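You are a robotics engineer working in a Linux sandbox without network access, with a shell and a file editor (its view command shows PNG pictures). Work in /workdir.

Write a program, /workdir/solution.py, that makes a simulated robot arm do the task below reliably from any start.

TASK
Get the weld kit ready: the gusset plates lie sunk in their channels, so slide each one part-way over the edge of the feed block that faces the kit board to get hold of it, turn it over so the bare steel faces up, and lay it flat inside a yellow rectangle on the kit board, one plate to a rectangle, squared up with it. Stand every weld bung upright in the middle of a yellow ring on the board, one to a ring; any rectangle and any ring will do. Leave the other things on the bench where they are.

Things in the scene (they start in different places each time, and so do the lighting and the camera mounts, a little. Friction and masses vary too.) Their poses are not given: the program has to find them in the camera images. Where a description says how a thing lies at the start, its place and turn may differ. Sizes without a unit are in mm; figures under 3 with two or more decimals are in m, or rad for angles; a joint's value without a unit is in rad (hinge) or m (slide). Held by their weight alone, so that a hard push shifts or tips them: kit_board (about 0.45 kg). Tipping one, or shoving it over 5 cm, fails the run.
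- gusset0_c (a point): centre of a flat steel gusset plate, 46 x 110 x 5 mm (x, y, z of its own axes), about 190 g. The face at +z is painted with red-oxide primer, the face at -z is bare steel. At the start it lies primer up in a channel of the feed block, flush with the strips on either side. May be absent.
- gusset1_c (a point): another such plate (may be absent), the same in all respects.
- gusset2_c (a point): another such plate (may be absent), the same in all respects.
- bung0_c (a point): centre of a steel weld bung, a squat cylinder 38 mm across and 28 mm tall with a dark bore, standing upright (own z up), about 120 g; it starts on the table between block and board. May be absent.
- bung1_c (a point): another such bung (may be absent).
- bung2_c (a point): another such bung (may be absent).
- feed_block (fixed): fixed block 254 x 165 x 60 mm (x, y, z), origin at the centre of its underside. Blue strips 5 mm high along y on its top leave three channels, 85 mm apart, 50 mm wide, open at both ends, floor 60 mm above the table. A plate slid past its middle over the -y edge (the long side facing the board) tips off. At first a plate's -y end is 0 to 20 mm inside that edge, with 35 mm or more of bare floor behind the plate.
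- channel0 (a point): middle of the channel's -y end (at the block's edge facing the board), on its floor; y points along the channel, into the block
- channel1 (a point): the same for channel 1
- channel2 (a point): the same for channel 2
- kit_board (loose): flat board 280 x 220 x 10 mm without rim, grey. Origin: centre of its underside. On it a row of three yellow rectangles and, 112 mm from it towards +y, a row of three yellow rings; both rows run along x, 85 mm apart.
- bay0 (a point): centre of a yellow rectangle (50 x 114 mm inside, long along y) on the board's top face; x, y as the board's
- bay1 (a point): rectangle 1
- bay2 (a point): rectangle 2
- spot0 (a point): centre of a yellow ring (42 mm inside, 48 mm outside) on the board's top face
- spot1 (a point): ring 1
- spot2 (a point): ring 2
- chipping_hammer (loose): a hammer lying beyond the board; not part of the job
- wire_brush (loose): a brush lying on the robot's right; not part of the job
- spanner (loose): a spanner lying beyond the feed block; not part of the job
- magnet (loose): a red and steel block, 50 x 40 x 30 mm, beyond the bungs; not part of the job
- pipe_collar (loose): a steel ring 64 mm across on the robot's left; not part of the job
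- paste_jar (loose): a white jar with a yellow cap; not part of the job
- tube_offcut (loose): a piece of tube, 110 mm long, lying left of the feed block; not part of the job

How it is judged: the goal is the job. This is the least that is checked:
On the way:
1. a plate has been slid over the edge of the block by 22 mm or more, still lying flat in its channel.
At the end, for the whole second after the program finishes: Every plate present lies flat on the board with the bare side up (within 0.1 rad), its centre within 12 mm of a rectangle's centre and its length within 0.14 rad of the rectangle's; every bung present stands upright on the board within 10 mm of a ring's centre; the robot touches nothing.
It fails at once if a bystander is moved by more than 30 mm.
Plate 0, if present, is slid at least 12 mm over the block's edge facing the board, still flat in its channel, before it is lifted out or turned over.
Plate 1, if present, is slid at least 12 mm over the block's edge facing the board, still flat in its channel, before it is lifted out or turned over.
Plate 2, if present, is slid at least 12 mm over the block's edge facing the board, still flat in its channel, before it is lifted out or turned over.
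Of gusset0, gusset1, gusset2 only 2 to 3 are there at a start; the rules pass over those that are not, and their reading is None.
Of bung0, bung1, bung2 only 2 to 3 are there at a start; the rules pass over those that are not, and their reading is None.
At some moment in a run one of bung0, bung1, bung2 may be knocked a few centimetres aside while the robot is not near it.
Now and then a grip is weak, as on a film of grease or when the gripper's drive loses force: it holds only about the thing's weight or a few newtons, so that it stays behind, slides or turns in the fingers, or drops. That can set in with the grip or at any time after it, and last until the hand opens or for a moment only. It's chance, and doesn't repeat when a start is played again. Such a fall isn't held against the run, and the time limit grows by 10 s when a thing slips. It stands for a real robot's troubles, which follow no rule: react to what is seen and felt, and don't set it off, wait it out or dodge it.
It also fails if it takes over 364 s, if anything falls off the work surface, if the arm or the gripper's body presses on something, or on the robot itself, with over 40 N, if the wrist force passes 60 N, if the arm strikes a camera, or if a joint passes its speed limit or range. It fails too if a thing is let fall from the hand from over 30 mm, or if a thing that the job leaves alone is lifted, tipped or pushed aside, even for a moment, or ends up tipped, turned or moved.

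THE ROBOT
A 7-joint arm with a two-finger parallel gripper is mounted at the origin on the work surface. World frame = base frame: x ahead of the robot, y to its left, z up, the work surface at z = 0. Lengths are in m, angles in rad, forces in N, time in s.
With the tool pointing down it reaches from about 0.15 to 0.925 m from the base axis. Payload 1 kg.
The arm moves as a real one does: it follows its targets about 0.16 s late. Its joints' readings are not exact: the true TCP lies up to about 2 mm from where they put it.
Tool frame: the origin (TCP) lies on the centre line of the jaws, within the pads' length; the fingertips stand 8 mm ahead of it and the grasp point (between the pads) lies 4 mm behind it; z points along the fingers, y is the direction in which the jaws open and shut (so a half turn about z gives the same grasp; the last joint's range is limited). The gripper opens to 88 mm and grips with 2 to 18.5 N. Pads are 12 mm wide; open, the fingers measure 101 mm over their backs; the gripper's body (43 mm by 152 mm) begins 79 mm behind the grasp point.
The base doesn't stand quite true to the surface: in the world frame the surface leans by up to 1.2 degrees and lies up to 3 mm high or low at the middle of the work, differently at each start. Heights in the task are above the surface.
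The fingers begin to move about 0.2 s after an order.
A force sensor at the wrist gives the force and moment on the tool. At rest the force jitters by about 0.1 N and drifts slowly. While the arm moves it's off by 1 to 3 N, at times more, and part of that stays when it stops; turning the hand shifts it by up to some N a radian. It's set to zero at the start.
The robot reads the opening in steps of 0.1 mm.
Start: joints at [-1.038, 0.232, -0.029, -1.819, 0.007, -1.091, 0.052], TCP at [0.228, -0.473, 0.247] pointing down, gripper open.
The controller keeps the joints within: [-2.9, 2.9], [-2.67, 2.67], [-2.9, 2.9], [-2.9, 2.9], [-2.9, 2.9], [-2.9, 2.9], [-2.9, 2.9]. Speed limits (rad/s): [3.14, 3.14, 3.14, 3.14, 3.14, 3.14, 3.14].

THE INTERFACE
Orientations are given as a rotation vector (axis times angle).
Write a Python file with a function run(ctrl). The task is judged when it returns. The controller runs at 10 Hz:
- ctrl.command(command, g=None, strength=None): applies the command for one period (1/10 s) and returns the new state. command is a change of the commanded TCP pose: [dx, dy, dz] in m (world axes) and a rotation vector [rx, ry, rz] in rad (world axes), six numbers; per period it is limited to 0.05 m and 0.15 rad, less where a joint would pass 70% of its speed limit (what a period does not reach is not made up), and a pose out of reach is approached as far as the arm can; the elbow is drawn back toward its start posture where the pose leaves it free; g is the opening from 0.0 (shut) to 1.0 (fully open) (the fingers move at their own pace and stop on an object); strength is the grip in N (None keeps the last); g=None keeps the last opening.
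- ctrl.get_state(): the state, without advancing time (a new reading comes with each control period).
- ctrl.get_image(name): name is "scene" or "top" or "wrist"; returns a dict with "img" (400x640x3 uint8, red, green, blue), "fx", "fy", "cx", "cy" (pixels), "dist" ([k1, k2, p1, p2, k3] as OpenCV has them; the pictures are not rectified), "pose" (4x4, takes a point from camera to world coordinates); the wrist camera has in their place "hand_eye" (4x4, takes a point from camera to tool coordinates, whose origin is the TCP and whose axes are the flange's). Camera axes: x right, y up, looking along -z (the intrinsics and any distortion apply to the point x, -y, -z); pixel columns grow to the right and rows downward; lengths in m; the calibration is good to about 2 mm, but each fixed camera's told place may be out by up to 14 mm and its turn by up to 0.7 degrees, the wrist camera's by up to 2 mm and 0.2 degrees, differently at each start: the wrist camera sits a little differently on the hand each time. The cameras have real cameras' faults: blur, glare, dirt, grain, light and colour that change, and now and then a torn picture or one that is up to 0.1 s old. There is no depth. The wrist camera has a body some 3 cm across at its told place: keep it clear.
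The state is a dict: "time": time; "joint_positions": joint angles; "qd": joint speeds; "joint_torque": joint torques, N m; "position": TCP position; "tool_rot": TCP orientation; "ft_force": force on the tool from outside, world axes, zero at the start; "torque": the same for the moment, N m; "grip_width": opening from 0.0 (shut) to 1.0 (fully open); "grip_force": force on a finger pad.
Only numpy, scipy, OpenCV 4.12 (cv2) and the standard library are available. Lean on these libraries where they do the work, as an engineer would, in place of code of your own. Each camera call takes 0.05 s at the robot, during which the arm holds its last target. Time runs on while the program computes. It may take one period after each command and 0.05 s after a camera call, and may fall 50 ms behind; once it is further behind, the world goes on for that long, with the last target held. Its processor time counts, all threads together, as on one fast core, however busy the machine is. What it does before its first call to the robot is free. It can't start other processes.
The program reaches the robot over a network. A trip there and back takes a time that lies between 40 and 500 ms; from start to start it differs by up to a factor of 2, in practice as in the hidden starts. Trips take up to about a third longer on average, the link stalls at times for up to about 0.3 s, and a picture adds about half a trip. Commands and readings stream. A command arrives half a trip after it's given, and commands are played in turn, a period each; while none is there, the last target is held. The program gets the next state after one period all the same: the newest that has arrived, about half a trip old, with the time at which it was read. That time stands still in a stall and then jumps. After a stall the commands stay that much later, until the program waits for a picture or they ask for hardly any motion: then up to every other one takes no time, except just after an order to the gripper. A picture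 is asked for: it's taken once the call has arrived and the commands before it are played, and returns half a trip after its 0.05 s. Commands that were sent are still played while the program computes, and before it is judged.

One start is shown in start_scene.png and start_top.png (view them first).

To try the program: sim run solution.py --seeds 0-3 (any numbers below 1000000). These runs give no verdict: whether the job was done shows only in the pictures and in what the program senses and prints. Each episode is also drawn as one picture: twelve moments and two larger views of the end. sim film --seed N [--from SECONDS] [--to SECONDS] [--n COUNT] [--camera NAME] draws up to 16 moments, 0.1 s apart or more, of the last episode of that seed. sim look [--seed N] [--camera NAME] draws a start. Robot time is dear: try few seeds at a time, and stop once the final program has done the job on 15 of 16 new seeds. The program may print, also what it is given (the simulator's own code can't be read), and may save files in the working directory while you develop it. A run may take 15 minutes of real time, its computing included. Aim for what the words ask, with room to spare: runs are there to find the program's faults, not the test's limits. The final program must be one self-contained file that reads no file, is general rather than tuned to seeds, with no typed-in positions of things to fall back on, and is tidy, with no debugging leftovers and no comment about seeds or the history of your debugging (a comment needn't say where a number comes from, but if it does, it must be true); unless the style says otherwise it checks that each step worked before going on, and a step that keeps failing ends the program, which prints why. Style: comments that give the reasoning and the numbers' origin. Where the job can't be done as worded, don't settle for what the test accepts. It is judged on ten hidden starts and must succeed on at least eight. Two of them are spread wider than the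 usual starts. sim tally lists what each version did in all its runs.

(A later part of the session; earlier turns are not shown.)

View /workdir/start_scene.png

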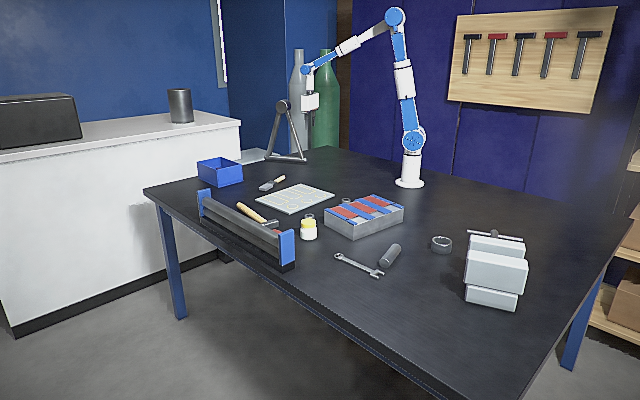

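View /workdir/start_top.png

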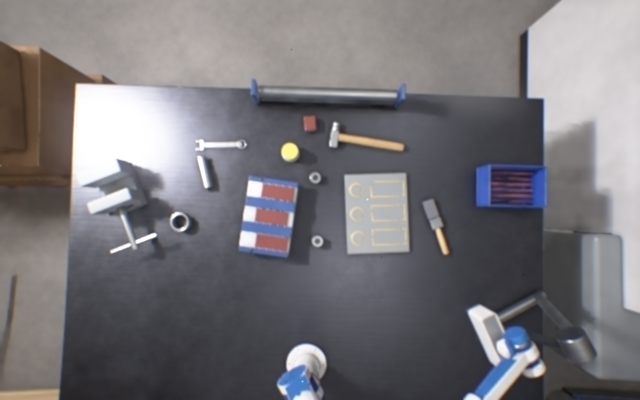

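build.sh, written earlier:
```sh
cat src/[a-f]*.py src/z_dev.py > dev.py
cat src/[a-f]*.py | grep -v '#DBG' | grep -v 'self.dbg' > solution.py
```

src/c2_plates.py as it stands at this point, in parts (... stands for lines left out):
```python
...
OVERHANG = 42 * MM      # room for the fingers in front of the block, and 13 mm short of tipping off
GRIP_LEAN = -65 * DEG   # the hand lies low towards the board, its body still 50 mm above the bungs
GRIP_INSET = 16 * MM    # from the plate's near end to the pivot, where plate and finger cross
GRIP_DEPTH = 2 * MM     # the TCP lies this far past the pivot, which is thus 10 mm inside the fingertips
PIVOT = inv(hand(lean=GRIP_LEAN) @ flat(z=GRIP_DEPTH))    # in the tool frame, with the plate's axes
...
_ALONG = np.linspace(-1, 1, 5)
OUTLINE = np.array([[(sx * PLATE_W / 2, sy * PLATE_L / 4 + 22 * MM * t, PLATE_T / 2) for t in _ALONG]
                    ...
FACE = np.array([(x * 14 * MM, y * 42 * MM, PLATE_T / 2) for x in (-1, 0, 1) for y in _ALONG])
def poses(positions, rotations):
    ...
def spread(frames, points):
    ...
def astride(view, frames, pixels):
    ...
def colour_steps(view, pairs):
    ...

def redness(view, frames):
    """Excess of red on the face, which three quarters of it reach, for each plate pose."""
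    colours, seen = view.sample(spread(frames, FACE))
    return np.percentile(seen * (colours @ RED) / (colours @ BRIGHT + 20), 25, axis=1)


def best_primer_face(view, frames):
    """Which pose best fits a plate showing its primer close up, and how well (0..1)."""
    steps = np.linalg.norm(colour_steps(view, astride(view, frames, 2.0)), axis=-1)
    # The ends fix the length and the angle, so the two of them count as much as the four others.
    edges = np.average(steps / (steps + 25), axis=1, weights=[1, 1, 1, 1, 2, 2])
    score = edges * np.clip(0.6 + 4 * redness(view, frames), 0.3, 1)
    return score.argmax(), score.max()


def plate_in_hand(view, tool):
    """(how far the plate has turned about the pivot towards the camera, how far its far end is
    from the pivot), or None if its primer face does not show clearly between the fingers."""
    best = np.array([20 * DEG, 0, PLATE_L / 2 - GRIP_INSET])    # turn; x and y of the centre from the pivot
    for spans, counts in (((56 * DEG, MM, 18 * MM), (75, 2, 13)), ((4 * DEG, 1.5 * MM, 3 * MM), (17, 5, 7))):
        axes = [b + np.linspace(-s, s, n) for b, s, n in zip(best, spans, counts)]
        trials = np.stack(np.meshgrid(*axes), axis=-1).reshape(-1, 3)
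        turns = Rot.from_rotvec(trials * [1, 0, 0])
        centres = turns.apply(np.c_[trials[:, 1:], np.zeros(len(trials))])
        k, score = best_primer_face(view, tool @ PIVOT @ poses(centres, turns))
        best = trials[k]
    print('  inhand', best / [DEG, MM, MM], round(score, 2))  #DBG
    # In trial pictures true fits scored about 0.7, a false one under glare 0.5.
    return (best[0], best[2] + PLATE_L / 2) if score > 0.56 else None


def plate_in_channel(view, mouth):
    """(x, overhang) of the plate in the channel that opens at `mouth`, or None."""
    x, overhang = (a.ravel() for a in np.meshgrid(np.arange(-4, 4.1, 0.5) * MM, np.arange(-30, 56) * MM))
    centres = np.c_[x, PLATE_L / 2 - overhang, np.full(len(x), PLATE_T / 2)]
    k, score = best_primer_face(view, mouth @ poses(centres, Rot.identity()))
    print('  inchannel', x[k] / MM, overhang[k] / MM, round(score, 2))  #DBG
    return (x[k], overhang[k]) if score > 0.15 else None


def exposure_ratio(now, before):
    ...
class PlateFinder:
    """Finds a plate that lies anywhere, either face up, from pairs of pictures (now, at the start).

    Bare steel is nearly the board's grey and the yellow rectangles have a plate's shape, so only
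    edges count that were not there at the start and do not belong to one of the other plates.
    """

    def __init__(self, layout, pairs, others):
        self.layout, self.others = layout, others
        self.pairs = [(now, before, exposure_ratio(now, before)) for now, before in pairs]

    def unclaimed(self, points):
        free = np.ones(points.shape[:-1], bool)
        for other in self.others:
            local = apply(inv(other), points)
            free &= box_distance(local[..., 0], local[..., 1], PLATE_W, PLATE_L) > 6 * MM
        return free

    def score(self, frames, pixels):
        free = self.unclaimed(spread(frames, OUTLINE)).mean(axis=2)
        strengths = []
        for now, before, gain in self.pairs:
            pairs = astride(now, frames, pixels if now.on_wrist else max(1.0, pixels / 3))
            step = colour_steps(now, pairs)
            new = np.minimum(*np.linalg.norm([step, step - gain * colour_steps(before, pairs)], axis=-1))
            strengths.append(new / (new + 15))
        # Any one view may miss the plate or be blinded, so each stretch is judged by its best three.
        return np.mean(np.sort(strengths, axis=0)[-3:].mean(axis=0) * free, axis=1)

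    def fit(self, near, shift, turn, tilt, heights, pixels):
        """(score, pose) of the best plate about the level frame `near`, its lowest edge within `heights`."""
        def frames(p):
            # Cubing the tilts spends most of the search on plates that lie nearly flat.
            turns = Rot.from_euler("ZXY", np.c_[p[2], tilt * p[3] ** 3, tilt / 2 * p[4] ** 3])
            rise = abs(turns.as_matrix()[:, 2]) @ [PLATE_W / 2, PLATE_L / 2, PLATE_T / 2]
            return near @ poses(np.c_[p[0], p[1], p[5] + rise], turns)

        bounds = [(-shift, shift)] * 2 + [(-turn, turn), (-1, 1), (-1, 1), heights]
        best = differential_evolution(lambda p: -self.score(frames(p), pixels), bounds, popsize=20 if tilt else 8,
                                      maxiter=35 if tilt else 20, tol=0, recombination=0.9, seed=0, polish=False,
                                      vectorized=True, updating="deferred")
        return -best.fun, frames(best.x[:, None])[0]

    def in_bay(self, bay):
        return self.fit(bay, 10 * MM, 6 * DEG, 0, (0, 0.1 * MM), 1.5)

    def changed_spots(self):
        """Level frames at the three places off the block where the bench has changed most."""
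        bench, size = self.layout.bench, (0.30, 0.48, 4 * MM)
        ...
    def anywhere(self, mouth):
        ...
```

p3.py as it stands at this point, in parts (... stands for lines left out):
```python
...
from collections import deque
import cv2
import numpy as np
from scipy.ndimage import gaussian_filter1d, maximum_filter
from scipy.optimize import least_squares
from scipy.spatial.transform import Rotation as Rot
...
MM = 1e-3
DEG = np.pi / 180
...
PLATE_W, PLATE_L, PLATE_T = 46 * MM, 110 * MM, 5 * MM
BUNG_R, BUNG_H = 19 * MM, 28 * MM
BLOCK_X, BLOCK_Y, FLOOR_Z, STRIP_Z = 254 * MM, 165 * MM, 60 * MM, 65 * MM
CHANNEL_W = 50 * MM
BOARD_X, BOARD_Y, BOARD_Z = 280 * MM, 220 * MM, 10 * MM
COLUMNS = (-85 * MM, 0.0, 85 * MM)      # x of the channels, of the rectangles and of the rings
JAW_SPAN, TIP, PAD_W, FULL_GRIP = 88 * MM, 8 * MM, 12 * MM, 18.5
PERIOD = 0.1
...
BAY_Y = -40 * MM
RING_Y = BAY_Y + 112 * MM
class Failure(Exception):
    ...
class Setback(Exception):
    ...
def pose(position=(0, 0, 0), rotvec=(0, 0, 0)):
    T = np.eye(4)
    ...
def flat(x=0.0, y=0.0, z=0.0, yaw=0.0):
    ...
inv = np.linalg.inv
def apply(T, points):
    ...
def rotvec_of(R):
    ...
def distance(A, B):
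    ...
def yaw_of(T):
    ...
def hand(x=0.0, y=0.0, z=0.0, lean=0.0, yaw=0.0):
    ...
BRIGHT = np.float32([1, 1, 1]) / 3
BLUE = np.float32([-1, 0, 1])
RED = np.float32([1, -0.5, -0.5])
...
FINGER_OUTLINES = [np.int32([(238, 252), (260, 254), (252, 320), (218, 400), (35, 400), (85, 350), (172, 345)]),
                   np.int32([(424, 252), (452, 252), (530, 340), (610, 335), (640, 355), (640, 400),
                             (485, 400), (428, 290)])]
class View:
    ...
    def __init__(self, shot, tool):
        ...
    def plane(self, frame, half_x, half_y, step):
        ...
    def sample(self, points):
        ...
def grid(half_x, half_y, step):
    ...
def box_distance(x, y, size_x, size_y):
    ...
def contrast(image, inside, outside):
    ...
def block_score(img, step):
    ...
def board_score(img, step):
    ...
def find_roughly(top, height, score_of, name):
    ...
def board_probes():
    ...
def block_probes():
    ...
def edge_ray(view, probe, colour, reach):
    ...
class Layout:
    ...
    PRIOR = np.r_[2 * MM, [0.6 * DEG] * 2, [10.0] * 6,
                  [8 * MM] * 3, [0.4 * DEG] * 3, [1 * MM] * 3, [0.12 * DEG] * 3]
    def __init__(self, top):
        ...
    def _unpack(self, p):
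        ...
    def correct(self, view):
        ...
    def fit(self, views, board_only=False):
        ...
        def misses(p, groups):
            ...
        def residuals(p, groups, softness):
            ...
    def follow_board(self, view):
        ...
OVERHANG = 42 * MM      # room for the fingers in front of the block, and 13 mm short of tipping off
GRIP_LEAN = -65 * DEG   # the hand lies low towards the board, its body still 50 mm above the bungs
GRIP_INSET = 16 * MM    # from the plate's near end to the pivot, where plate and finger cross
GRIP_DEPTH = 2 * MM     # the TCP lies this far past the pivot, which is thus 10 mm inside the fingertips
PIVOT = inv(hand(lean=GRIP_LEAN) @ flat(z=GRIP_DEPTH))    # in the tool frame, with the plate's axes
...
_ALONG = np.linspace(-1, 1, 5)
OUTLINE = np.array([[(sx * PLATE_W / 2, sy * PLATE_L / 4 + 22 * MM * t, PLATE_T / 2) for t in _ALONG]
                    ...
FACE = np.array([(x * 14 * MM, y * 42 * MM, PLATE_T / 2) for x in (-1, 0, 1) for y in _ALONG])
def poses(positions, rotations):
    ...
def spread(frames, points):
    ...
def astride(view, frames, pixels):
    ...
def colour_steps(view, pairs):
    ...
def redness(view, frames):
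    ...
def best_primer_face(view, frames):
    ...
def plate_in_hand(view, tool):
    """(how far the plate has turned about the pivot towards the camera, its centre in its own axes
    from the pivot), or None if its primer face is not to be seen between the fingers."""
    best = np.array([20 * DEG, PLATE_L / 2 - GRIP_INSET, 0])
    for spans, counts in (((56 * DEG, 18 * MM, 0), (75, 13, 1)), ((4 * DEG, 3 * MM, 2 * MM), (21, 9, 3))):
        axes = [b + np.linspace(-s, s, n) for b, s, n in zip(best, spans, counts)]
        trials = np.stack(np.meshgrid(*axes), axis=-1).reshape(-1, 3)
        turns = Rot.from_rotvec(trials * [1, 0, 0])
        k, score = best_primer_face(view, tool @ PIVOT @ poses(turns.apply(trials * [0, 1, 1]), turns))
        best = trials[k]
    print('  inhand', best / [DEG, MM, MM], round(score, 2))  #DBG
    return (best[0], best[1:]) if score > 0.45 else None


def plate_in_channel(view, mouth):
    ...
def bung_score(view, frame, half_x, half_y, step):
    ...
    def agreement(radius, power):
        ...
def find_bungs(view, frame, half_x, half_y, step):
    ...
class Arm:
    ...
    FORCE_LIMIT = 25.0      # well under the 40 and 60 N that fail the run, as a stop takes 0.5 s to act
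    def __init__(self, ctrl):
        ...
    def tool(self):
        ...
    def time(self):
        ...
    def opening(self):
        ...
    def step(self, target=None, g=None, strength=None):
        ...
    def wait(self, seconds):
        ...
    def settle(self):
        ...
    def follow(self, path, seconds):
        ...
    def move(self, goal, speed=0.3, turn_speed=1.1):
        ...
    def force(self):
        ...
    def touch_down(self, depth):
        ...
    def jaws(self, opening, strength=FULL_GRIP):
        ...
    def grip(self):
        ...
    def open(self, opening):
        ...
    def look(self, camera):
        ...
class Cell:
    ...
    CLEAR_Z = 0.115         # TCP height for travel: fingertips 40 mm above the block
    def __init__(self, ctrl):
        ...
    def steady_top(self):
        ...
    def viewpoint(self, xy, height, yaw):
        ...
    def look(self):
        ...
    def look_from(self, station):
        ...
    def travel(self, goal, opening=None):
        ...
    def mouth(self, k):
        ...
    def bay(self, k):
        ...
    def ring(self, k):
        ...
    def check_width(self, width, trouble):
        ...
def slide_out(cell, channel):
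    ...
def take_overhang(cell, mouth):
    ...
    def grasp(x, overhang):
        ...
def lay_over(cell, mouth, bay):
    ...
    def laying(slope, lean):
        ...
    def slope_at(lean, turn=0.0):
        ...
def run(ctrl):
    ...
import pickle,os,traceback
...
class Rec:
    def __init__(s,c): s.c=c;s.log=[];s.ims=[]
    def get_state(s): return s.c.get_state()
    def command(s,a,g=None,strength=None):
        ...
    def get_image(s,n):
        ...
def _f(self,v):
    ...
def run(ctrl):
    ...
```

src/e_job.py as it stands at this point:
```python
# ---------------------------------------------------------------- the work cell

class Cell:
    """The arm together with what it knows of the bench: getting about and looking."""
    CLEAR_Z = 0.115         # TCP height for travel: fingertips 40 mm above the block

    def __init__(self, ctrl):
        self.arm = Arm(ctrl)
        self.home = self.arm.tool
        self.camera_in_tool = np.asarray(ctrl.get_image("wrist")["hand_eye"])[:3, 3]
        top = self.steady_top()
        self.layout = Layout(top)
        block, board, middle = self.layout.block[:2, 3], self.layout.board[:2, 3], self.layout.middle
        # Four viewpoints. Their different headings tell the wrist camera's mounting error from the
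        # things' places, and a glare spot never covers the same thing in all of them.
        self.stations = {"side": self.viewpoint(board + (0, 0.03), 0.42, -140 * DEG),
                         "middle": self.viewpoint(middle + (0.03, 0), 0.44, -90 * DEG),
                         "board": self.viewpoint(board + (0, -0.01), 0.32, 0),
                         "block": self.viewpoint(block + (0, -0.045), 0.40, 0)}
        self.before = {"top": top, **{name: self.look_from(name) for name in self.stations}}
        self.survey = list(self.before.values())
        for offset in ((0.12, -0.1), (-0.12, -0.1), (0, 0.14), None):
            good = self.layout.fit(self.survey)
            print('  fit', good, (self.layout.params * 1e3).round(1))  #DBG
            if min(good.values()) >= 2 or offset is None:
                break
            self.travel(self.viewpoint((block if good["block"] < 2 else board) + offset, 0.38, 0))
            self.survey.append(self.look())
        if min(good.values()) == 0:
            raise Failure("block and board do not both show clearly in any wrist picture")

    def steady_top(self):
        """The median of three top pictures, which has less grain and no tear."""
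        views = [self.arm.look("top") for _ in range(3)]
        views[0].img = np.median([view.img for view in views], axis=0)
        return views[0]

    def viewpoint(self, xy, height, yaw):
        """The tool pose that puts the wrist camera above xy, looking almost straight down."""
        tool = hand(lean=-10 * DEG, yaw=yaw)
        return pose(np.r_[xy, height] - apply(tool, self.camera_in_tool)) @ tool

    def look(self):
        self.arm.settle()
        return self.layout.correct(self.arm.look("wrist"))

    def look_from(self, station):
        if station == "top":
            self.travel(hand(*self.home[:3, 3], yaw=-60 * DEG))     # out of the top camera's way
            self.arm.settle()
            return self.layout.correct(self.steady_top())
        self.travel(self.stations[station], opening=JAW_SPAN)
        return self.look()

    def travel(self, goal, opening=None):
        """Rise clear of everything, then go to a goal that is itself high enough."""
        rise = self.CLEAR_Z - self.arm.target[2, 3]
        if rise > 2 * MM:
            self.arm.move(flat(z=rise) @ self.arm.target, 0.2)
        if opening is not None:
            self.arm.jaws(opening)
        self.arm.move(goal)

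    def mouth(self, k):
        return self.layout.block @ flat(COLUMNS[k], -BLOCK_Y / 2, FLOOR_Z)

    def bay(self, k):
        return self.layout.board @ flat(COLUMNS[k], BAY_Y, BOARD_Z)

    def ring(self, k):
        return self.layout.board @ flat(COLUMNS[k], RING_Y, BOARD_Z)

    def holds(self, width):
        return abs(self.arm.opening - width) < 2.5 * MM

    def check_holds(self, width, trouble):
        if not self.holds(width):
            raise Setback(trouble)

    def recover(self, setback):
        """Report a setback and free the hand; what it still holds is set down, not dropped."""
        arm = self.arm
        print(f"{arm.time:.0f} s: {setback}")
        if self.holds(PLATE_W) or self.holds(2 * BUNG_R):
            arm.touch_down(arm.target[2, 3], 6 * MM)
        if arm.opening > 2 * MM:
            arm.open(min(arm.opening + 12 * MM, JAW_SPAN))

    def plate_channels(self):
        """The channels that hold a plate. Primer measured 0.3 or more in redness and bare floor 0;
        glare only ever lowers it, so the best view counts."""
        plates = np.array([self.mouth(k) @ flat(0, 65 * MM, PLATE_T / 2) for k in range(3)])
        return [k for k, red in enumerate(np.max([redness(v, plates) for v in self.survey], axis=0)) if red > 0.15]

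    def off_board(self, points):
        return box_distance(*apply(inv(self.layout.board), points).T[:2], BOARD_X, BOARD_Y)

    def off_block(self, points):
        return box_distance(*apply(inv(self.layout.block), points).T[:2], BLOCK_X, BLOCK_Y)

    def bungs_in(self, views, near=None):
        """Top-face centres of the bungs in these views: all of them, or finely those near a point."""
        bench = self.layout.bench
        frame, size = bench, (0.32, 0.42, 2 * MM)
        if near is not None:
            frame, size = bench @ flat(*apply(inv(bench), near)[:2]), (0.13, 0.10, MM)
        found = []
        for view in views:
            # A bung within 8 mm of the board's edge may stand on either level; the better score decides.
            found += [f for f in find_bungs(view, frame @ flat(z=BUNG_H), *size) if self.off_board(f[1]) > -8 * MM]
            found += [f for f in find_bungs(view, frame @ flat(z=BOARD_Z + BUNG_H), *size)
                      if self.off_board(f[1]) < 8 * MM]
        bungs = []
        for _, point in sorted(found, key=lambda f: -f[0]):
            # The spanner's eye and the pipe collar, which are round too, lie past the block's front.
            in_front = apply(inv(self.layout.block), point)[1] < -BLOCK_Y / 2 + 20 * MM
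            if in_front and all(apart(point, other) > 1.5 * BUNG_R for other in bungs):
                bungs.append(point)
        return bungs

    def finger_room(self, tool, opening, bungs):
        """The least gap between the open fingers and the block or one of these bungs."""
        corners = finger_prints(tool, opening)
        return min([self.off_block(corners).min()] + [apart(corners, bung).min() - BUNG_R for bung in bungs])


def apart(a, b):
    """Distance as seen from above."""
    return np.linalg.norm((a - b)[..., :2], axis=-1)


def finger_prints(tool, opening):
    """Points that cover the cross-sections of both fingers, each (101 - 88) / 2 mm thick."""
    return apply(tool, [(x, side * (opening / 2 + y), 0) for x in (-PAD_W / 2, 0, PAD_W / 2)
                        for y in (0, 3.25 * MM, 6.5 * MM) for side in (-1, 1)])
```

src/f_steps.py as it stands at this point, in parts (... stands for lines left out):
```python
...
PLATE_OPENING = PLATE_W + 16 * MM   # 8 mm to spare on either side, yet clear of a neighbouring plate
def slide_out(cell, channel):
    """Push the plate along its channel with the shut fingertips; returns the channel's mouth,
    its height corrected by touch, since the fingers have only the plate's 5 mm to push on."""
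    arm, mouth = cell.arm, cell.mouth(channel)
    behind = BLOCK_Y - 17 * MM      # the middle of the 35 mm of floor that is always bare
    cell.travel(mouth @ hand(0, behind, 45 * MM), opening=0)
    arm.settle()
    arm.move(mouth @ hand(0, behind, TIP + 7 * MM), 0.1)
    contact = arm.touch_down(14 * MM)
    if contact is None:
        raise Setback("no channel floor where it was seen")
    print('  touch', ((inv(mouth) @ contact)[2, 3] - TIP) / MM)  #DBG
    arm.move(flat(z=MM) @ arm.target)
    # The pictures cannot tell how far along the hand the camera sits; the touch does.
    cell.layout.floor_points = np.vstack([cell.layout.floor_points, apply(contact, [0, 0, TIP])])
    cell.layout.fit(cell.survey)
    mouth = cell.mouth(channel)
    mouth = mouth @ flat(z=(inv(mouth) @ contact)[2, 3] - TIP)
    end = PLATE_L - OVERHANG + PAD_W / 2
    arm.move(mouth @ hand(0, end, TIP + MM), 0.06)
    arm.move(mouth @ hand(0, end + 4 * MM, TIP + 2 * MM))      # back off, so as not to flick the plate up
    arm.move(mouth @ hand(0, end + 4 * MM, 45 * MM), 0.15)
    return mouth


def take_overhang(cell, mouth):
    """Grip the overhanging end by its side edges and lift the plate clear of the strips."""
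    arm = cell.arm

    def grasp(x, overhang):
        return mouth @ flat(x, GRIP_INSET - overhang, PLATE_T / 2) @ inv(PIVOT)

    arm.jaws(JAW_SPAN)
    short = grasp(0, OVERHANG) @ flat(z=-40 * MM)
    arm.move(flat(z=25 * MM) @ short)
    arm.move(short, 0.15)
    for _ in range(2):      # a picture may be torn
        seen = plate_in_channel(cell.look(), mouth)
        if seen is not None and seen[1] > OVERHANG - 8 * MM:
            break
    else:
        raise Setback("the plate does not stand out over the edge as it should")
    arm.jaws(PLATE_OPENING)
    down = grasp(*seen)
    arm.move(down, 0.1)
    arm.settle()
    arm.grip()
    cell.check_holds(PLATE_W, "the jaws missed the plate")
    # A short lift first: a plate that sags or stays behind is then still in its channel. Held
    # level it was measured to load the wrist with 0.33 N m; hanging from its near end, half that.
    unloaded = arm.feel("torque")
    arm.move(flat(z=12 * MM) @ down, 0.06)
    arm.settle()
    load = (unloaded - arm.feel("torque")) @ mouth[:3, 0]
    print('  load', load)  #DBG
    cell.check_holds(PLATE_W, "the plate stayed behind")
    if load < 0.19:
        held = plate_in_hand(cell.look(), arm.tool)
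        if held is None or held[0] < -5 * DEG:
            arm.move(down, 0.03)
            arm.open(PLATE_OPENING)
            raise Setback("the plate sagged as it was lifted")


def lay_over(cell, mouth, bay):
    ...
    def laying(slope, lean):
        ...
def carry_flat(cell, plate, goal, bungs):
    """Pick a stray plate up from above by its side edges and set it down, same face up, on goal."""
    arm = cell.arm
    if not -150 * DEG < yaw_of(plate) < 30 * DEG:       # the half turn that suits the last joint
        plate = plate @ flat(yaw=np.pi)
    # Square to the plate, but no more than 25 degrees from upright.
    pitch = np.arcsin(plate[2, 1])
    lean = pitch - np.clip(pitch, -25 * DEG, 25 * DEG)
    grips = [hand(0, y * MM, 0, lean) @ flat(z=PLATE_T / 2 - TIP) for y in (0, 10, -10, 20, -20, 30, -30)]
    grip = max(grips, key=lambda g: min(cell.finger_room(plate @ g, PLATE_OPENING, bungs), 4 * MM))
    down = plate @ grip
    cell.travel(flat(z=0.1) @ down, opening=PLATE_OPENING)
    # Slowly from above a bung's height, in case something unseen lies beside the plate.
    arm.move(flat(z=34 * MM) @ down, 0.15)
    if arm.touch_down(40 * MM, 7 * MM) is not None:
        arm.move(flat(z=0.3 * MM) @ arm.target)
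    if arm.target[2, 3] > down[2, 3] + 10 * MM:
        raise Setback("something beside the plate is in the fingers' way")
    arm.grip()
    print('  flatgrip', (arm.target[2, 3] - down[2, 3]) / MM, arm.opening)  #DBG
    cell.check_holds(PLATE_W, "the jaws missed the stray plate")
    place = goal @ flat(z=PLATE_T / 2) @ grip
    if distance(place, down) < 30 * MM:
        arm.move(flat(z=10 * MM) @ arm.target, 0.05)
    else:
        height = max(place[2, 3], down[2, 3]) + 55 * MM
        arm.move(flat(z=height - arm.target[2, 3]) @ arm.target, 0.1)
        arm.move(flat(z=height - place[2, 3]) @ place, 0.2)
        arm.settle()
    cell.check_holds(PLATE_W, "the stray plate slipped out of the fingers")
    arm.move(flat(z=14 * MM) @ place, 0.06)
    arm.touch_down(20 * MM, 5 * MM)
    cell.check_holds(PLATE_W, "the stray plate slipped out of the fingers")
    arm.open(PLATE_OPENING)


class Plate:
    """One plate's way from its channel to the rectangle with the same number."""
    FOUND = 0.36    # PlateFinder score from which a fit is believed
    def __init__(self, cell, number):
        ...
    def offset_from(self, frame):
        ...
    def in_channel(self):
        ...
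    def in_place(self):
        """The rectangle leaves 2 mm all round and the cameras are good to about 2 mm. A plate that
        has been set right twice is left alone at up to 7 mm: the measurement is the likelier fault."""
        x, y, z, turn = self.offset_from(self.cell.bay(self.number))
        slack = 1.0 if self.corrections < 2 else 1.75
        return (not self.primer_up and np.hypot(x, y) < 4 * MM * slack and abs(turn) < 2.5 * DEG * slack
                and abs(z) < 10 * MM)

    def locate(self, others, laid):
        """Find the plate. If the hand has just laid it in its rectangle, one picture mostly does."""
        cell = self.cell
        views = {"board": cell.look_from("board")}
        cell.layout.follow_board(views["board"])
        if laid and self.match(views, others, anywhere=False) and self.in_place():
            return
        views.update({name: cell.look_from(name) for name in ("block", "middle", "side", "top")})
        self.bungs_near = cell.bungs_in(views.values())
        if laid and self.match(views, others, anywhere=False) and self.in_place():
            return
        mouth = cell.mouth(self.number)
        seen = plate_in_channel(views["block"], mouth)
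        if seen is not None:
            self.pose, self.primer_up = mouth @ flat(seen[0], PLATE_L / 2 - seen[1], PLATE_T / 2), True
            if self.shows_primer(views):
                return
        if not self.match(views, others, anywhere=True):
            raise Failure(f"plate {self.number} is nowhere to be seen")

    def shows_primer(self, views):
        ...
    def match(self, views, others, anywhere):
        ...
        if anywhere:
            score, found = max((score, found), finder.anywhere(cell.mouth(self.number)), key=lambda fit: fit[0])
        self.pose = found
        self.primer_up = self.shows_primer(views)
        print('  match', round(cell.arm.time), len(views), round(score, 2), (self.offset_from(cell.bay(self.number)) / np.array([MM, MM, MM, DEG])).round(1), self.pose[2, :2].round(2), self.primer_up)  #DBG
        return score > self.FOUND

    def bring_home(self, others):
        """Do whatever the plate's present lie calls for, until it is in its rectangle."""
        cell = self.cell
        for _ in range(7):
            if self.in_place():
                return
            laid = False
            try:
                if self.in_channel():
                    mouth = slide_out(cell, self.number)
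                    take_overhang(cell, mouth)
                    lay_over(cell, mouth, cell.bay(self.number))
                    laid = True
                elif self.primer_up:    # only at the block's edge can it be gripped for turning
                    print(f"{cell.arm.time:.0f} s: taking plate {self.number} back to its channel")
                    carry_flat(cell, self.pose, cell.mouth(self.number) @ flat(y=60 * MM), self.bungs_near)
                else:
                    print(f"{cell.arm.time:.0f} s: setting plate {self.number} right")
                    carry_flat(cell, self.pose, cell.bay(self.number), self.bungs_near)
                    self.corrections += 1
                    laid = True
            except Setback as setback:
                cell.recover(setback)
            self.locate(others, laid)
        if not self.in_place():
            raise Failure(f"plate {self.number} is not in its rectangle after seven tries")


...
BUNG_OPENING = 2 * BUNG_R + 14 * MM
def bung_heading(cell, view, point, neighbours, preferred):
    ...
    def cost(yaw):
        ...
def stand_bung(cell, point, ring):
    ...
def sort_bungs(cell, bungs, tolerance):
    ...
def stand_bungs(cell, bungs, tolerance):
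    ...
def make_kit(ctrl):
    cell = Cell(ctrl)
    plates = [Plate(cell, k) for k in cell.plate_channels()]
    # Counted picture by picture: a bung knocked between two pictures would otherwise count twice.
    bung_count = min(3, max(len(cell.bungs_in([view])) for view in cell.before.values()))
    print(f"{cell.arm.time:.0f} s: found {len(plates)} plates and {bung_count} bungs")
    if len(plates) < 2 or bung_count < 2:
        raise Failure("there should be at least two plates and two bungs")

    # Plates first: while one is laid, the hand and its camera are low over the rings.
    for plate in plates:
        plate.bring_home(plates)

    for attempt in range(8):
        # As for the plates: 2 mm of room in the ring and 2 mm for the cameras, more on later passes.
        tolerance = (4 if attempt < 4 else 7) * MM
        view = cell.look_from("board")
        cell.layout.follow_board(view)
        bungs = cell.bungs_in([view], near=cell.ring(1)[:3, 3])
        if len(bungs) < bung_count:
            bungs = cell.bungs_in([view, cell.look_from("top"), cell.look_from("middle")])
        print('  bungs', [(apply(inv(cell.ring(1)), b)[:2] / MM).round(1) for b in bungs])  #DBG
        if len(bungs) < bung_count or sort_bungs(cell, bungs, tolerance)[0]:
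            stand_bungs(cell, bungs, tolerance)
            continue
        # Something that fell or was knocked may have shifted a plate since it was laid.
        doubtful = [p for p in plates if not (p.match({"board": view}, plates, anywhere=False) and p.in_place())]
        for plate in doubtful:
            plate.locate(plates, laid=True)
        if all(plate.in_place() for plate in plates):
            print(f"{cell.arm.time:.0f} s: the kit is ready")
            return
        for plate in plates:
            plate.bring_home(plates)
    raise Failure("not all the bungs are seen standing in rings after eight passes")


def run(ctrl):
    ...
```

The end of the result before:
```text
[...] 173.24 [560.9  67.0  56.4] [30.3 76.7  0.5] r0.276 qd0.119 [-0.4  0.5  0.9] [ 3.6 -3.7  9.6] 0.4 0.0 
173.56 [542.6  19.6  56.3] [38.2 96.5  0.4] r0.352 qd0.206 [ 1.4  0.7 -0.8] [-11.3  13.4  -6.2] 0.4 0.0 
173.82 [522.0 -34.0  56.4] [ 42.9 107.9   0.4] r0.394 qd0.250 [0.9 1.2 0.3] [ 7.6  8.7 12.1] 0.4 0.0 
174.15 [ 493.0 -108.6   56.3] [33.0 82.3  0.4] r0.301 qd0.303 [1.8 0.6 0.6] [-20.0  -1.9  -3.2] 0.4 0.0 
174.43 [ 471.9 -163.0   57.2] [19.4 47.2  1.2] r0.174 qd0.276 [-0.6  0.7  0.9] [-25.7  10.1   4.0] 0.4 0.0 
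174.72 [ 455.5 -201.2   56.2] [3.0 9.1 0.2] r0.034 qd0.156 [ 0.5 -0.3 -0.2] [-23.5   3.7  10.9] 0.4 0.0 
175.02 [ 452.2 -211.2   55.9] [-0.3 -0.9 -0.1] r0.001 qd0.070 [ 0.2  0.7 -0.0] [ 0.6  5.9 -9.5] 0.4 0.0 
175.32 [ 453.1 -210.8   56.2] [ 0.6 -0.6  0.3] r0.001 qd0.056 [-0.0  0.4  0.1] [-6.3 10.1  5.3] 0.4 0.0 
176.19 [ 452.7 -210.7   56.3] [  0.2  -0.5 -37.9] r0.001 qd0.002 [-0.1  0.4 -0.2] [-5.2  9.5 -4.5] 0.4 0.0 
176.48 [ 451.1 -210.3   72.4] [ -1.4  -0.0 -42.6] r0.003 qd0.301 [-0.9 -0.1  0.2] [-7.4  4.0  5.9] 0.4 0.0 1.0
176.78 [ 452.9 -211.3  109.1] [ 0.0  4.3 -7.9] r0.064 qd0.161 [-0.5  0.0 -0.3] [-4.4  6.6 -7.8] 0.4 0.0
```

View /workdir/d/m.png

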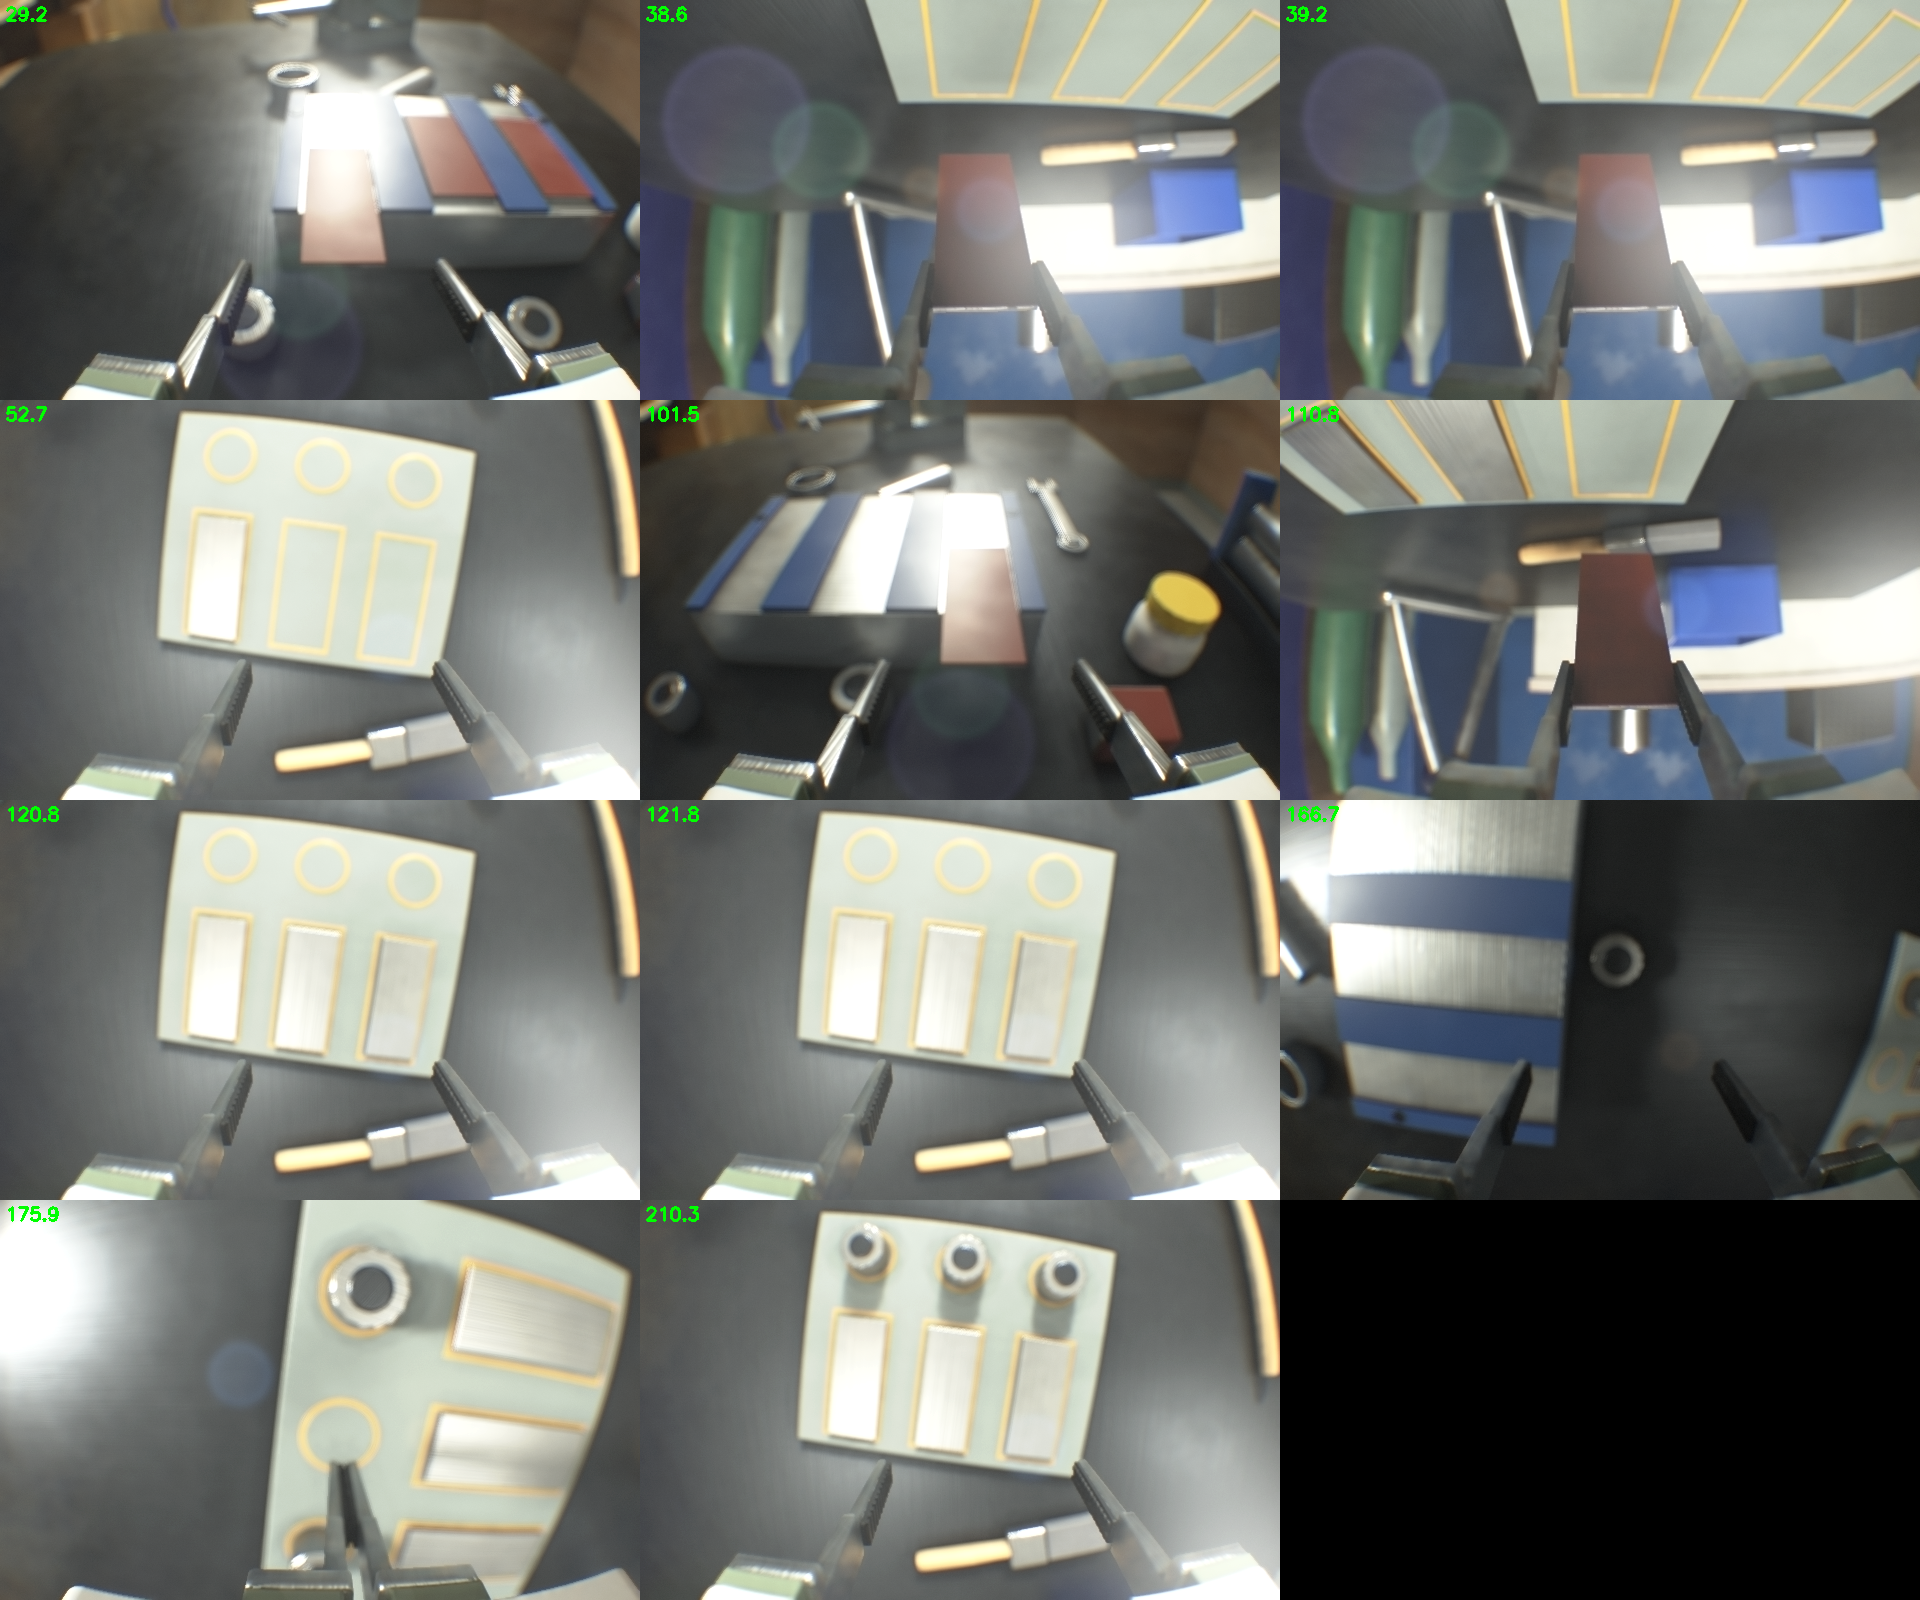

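```bash
cd /workdir; cat > ed.py <<'E'
def sub(fn,*pairs):
    fn='/workdir/src/'+fn; s=open(fn).read()
    for a,b in pairs:
        if isinstance(a,tuple):
            i=s.index(a[0]); j=s.index(a[1],i); s=s[:i]+b+s[j:]
        else:
            assert a in s,(fn,a); s=s.replace(a,b)
    open(fn,'w').write(s)
E
python3 - <<'E'
from ed import sub
sub('c2_plates.py',
('def best_primer_face(view, frames):','def best_primer_face(view, frames, penalty=0.0):'),
('0.3, 1)\n','0.3, 1) - penalty\n'),
('''        k, score = best_primer_face(view, tool @ PIVOT @ poses(centres, turns))''',
'''        # A small slide and a small turn look much alike; of the two, prefer that nothing has moved.
        moved = abs(trials[:, 0]) / (8 * DEG) + abs(trials[:, 2] - PLATE_L / 2 + GRIP_INSET) / (4 * MM)
        k, score = best_primer_face(view, tool @ PIVOT @ poses(centres, turns), 0.02 * np.minimum(moved, 2))'''),
('''    # In trial pictures true fits scored about 0.7, a false one under glare 0.5.
''','''    # In trial pictures true fits scored 0.5 to 0.85.
'''),('score > 0.56','score > 0.45'),
(('    def __init__(self, layout, pairs','    def unclaimed'),'''    def __init__(self, cell, views, others):
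        self.cell, self.others = cell, others
        self.pairs = [(now, cell.before[name], exposure_ratio(now, cell.before[name])) for name, now in views.items()]
        self.board_back = cell.board_at_start @ inv(cell.layout.board)

'''),
('self.layout.','self.cell.layout.'),
('''    def score(self, frames, pixels):
''','''    def strengths(self, frames, pixels):
        """For each plate pose, how clearly (0..1) each stretch of its outline shows as a new edge."""
'''),
('''            new = np.minimum(*np.linalg.norm([step, step - gain * colour_steps(before, pairs)], axis=-1))''',
'''            earlier = np.where(on_board, apply(self.board_back, pairs), pairs)    # the marks move with the board
            new = np.minimum(*np.linalg.norm([step, step - gain * colour_steps(before, earlier)], axis=-1))'''),
('''        free = self.unclaimed(spread(frames, OUTLINE)).mean(axis=2)
''','''        outlines = spread(frames, OUTLINE)
        on_board = (self.cell.off_board(outlines) < 5 * MM)[:, None, :, :, None]
'''),
(('        # Any one view','    def fit'),'''        # A view may miss the plate or be blinded, so each stretch is judged by the better half of them.
        return np.sort(strengths, axis=0)[len(strengths) // 2:].mean(axis=0) * self.unclaimed(outlines).mean(axis=2)

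'''),
('''within `heights`."""''','''within `heights`.

        The score is that of the weaker pair of sides, so a fit that is off along or across fails.
        """'''),
(('        best = differential','    def in_bay'),'''        best = differential_evolution(lambda p: -self.strengths(frames(p), pixels).mean(axis=1), bounds,
                                      popsize=20 if tilt else 8, maxiter=35 if tilt else 20, tol=0,
                                      recombination=0.9, polish=False, vectorized=True, updating="deferred")
        plate = frames(best.x[:, None])
        strengths = self.strengths(plate, pixels)[0]
        return min(strengths[:4].mean(), strengths[4:].mean()), plate[0]

'''))
sub('e_job.py',
(('    def off_board','    def bungs_in'),'''    def off_board(self, points):
        local = apply(inv(self.layout.board), points)
        return box_distance(local[..., 0], local[..., 1], BOARD_X, BOARD_Y)

    def off_block(self, points):
        local = apply(inv(self.layout.block), points)
        return box_distance(local[..., 0], local[..., 1], BLOCK_X, BLOCK_Y)

'''),
('''any wrist picture")
''','''any wrist picture")
        self.board_at_start = self.layout.board

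    def note_floor(self, point):
        """The pictures can hardly tell how far along the hand the camera sits, which leaves all
        heights about 2 mm in doubt. The first touch of a channel's floor settles that."""
        if len(self.layout.floor_points) == 0:
            self.layout.floor_points = point[None]
            self.layout.fit(self.survey)
            self.board_at_start = self.layout.board
'''))
sub('f_steps.py',
(('    # The pictures cannot tell','    mouth = cell.mouth(channel)\n    mouth = mouth @'),'    cell.note_floor(apply(contact, [0, 0, TIP]))\n'),
('''    unloaded = arm.feel("torque")
''',''),('''    arm.grip()
    cell.check_holds(PLATE_W, "the jaws missed the plate")''','''    unloaded = arm.feel("torque")
    arm.grip()
    cell.check_holds(PLATE_W, "the jaws missed the plate")'''),
('load < 0.19','load < 0.25'),('FOUND = 0.36','FOUND = 0.33'),
('if held is None or held[0] < -5 * DEG:','if load < 0.19 if held is None else held[0] < -5 * DEG:'),
(('    def locate','    def bring_home'),'''    def locate(self, others, laid, views):
        """Find the plate, adding to `views` only as many as it takes. If the hand has laid it in
        its rectangle, the first mostly does."""
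        cell = self.cell
        others = [other.pose for other in others if other is not self]
        for name in ("board", "middle", "block", "side", "top"):
            if name not in views:
                views[name] = cell.look_from(name)
            if name == "board":
                cell.layout.follow_board(views[name])
            finder = PlateFinder(cell, views, others)
            if laid and self.believe(*finder.in_bay(cell.bay(self.number)), views) and self.in_place():
                return
        self.bungs_near = cell.bungs_in(views.values())
        mouth = cell.mouth(self.number)
        seen = plate_in_channel(views["block"], mouth, 0.6)
        if seen is not None:
            self.believe(1.0, mouth @ flat(seen[0], PLATE_L / 2 - seen[1], PLATE_T / 2), views)
            if self.primer_up:
                return
        fits = [finder.in_bay(cell.bay(self.number)), finder.anywhere(mouth)]
        if not self.believe(*max(fits, key=lambda fit: fit[0]), views):
            raise Failure(f"plate {self.number} is nowhere to be seen")

    def believe(self, score, found, views):
        print('  match', round(self.cell.arm.time), len(views), round(score, 2), ((inv(self.cell.bay(self.number)) @ found)[:3, 3] / MM).round(1), round(yaw_of(inv(self.cell.bay(self.number)) @ found) / DEG, 1), found[2, :2].round(2))  #DBG
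        if score > self.FOUND:
            self.pose = found
            self.primer_up = max(redness(view, found[None])[0] for view in views.values()) > 0.15
        return score > self.FOUND

'''),
('self.locate(others, laid)','self.locate(others, laid, {})'),
('plate_in_channel(cell.look(), mouth)','plate_in_channel(cell.look(), mouth, 0.15)    # from here glare can hide all but the overhang'),
(('    for attempt in range(8)','    raise Failure("not all'),'''    plates_checked = False
    for attempt in range(9):
        # As for the plates: 2 mm of room in the ring and 2 mm for the cameras, more on later passes.
        tolerance = (4 if attempt < 3 else 7) * MM
        views = {"board": cell.look_from("board")}
        cell.layout.follow_board(views["board"])
        bungs = cell.bungs_in(views.values(), near=cell.ring(1)[:3, 3])
        for name in ("middle", "top", "block"):
            if len(bungs) < bung_count:
                views[name] = cell.look_from(name)
                bungs += [new for new in cell.bungs_in([views[name]])
                          if all(apart(new, bung) > 1.5 * BUNG_R for bung in bungs)]
        print('  bungs', len(views), [(apply(inv(cell.ring(1)), b)[:2] / MM).round(1) for b in bungs])  #DBG
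        if len(bungs) < bung_count or sort_bungs(cell, bungs, tolerance)[0]:
            stand_bungs(cell, bungs, tolerance)
            plates_checked = False
            continue
        if not plates_checked:      # something that fell or was knocked may have shifted one
            for plate in plates:
                plate.locate(plates, True, views)
            for plate in plates:
                plate.bring_home(plates)
            plates_checked = True
        if len(views) == 1:         # otherwise time has passed in which a bung may have been knocked
            print(f"{cell.arm.time:.0f} s: the kit is ready")
            return
'''),('eight passes','nine passes'))
sub('f_steps.py',('''        if not plates_checked: ''','''        bungs_seen_at = cell.arm.time
        if not plates_checked: '''),('if len(views) == 1:         # otherwise time has passed in which a bung may have been knocked','if cell.arm.time < bungs_seen_at + 1:       # otherwise a bung may have been knocked meanwhile'))
sub('c2_plates.py',('def plate_in_channel(view, mouth):','def plate_in_channel(view, mouth, least_score):'),('score > 0.15','score > least_score'))
E
cat > inj.py <<'E'

# ---- fault injection (test harness only). PLAN: {grip number: (kind, delay, duration)}
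_cmd=Rec.command
def _c(s,a,g=None,strength=None):
    if not hasattr(s,'n'): s.n=0;s.held=False;s.t=0
    st=s.log[-1] if s.log else None
    if st is not None and not s.held and st['grip_force']>10 and st['grip_width']>.35 and s.g==0: s.held=True;s.n+=1;s.t=0
    if g is not None:
        s.g=g
        if g>0: s.held=False
    if s.held and s.n in PLAN:
        s.t+=1;kind,d,n=PLAN[s.n]
        if s.t==d:
            print('  INJECT',kind,st['time'])
            if kind=='drop': g=st['grip_width']+.03
            else: g,strength=0,2.0
        if s.t==d+n: g,strength=0,18.5
    return _cmd(s,a,g,strength)
Rec.command=_c
E
sh build.sh
mk(){ (cat dev.py inj.py; echo "PLAN=$2") > i$1.py; sim run i$1.py --seeds $1; }
mk 6 "{1:('drop',36,5),4:('weak',50,14)}"; mk 3 "{1:('drop',54,5),3:('weak',22,12)}"
```

```text
seed 6: ran (284.51 s, 9.91 s of it while the program computed)
  peaks (forces smoothed over 0.04 s; joint_speed as a share of its limit): {'wrist_N': 16.14, 'joint_speed': 0.54}
  printed:
      fit {'board': np.int64(3), 'block': np.int64(2)} [   2.3    2.1   14.    34.8  250.2  -32.6  -34.9 -238.9  -51.5   -1.    -1.2    2.3   -0.2   -2.5    6.8   -1.5   -0.2    0.5    0.4    1.3   -0.5]
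    16 s: found 3 plates and 3 bungs
      touch 0.49292536856889585
      inchannel 1.0 41.0 0.67
      load 0.38027203474379995
      INJECT drop 36.1167
      inhand [-23.3919   1.      50.    ] 0.28
      inhand [-23.3919   2.5     51.    ] 0.29
    40 s: the plate fell on the way
      inchannel 1.5 0.0 0.31
      anywhere [(np.float64(0.69), array([ 0.4527, -0.1697,  0.0156])), (np.float64(0.54), array([0.5589, 0.0373, 0.0647])), (np.float64(0.5), array([0.4499, 0.1182, 0.0624])), (np.float64(0.45), array([0.4845, 0.1269, 0.0672]))]
      match 62 5 0.69 [ 31.5 205.6   2. ] -5.7 [-0.09 -0.01]
    62 s: taking plate 0 back to its channel
      flatgrip -6.599999999999946 0.0452582841579664
      inchannel 1.0 -2.0 0.7
      match 112 5 1.0 [ 47.  505.9  52.5] 1.0 [-0.01  0.  ]
      touch 0.003452294951890311
      inchannel 3.0 41.0 0.68
      load 0.3772116517412913
      inhand [ 1.3243  0.25   38.    ] 0.82
      match 147 1 0.81 [ 2.1 -1.9  2.6] 0.2 [-0.01  0.  ]
      touch -0.03771106965574228
      inchannel 2.0 41.0 0.63
      load 0.392433831321733
      INJECT weak 169.4083
      inhand [36.1351  0.25   42.    ] 0.75
      match 186 1 0.83 [ 1.5 -1.8  2.5] 0.2 [-0.01  0.  ]
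      touch -0.11218428901358518
      inchannel 1.5 41.0 0.6
      load 0.3366820910934897
      inhand [ 1.3378  0.25   39.    ] 0.77
      match 220 1 0.81 [ 2.  -1.5  2.5] -0.5 [-0.01  0.  ]
      bungs 2 [array([202.4, 184. ]), array([136.8, 256.9]), array([ 37.6, 320.1])]
      bung 239 -90.0 0.3129650674321242
      bung 257 -80.0 -0.08265631102322146
      bung 277 0.0 0.2612759029403666
      bungs 1 [array([1.9, 1.1]), array([-83.1,   1. ]), array([86. ,  1.2])]
      match 283 1 0.81 [ 1.7 -1.7  2.6] 1.4 [-0.01  0.  ]
      match 283 1 0.83 [ 1.7 -1.9  2.6] 1.1 [-0.01  0.  ]
      match 283 1 0.81 [ 2.3 -1.4  2.5] 0.6 [-0.01  0.  ]
    283 s: the kit is ready
    rec 8
seed 6 drawn, picture: /workdir/pics/film_13_6.png
1 run
seed 3: ran (237.51 s, 18.63 s of it while the program computed)
  peaks (forces smoothed over 0.04 s; joint_speed as a share of its limit): {'wrist_N': 26.09, 'joint_speed': 0.66}
  printed:
      fit {'board': np.int64(3), 'block': np.int64(2)} [  -3.7    6.5  -11.9  -11.2  275.1   20.6    9.6 -250.6 -102.    -5.4    1.6    6.6    0.5   -4.6    0.2   -0.8   -0.1   -1.    -1.1    0.8   -2.3]
    15 s: found 2 plates and 2 bungs
      touch -2.312535445232418
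      inchannel 1.5 42.0 0.75
      load 0.3790614104836743
      INJECT drop 36.675
      inhand [-25.4054  -2.5     41.    ] 0.31
      inhand [-25.4054   0.25    41.    ] 0.27
    39 s: the plate fell on the way
      inchannel 0.5 -1.0 0.37
      anywhere [(np.float64(0.57), array([0.6236, 0.0324, 0.0528])), (np.float64(0.6), array([0.6158, 0.0566, 0.0548])), (np.float64(0.79), array([ 0.3985, -0.2813,  0.0026])), (np.float64(0.56), array([0.3918, 0.2228, 0.1049]))]
      match 60 5 0.79 [ 3.4 -0.9  0.1] 9.8 [ 0.03 -0.05]
    60 s: setting plate 0 right
    75 s: the hand ran into something
      inchannel 0.5 -1.0 0.37
      anywhere [(np.float64(0.63), array([0.6084, 0.0354, 0.0575])), (np.float64(0.79), array([ 0.3986, -0.2821,  0.0024])), (np.float64(0.58), array([0.6146, 0.061 , 0.0498])), (np.float64(0.53), array([0.3801, 0.2482, 0.0625]))]
      match 98 5 0.79 [ 0.2 -2.  -0.1] 9.9 [ 0.07 -0.01]
    98 s: setting plate 0 right
    114 s: the hand ran into something
      inchannel 1.0 0.0 0.37
      anywhere [(np.float64(0.63), array([0.6088, 0.036 , 0.0564])), (np.float64(0.79), array([ 0.3986, -0.282 ,  0.0021])), (np.float64(0.6), array([0.6013, 0.0684, 0.0409])), (np.float64(0.52), array([0.3802, 0.248 , 0.0626]))]
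      match 135 5 0.79 [ 0.2 -1.8 -0.3] 9.9 [ 0.06 -0.01]
    135 s: setting plate 0 right
      flatgrip 4.009283270376839 0.044949704947798444
      INJECT weak 153.0083
      match 162 1 0.76 [ 0.8 -0.9  2.5] -0.2 [0.01 0.01]
      touch 0.7966765421700966
      inchannel 3.5 41.0 0.46
      load 0.3274992440677975
      inhand [ 2.8514 -0.25   40.    ] 0.78
      match 195 1 0.74 [ 1.7 -0.4  2.5] -0.1 [0.01 0.01]
      bungs 2 [array([105.6, 254.2]), array([ 67.2, 256.5])]
      bung 214 -90.0 1.8371927388353726
      bung 231 -90.0 -0.39525474503908015
      bungs 1 [array([0.8, 2.1]), array([86.2,  2.4])]
      match 236 1 0.76 [ 0.8 -1.2  2.5] -0.2 [0.01 0.01]
      match 236 1 0.74 [1.7 0.5 2.5] 0.7 [0.01 0.01]
    236 s: the kit is ready
    rec 9
seed 3 drawn, picture: /workdir/pics/film_14_3.png
1 run
```

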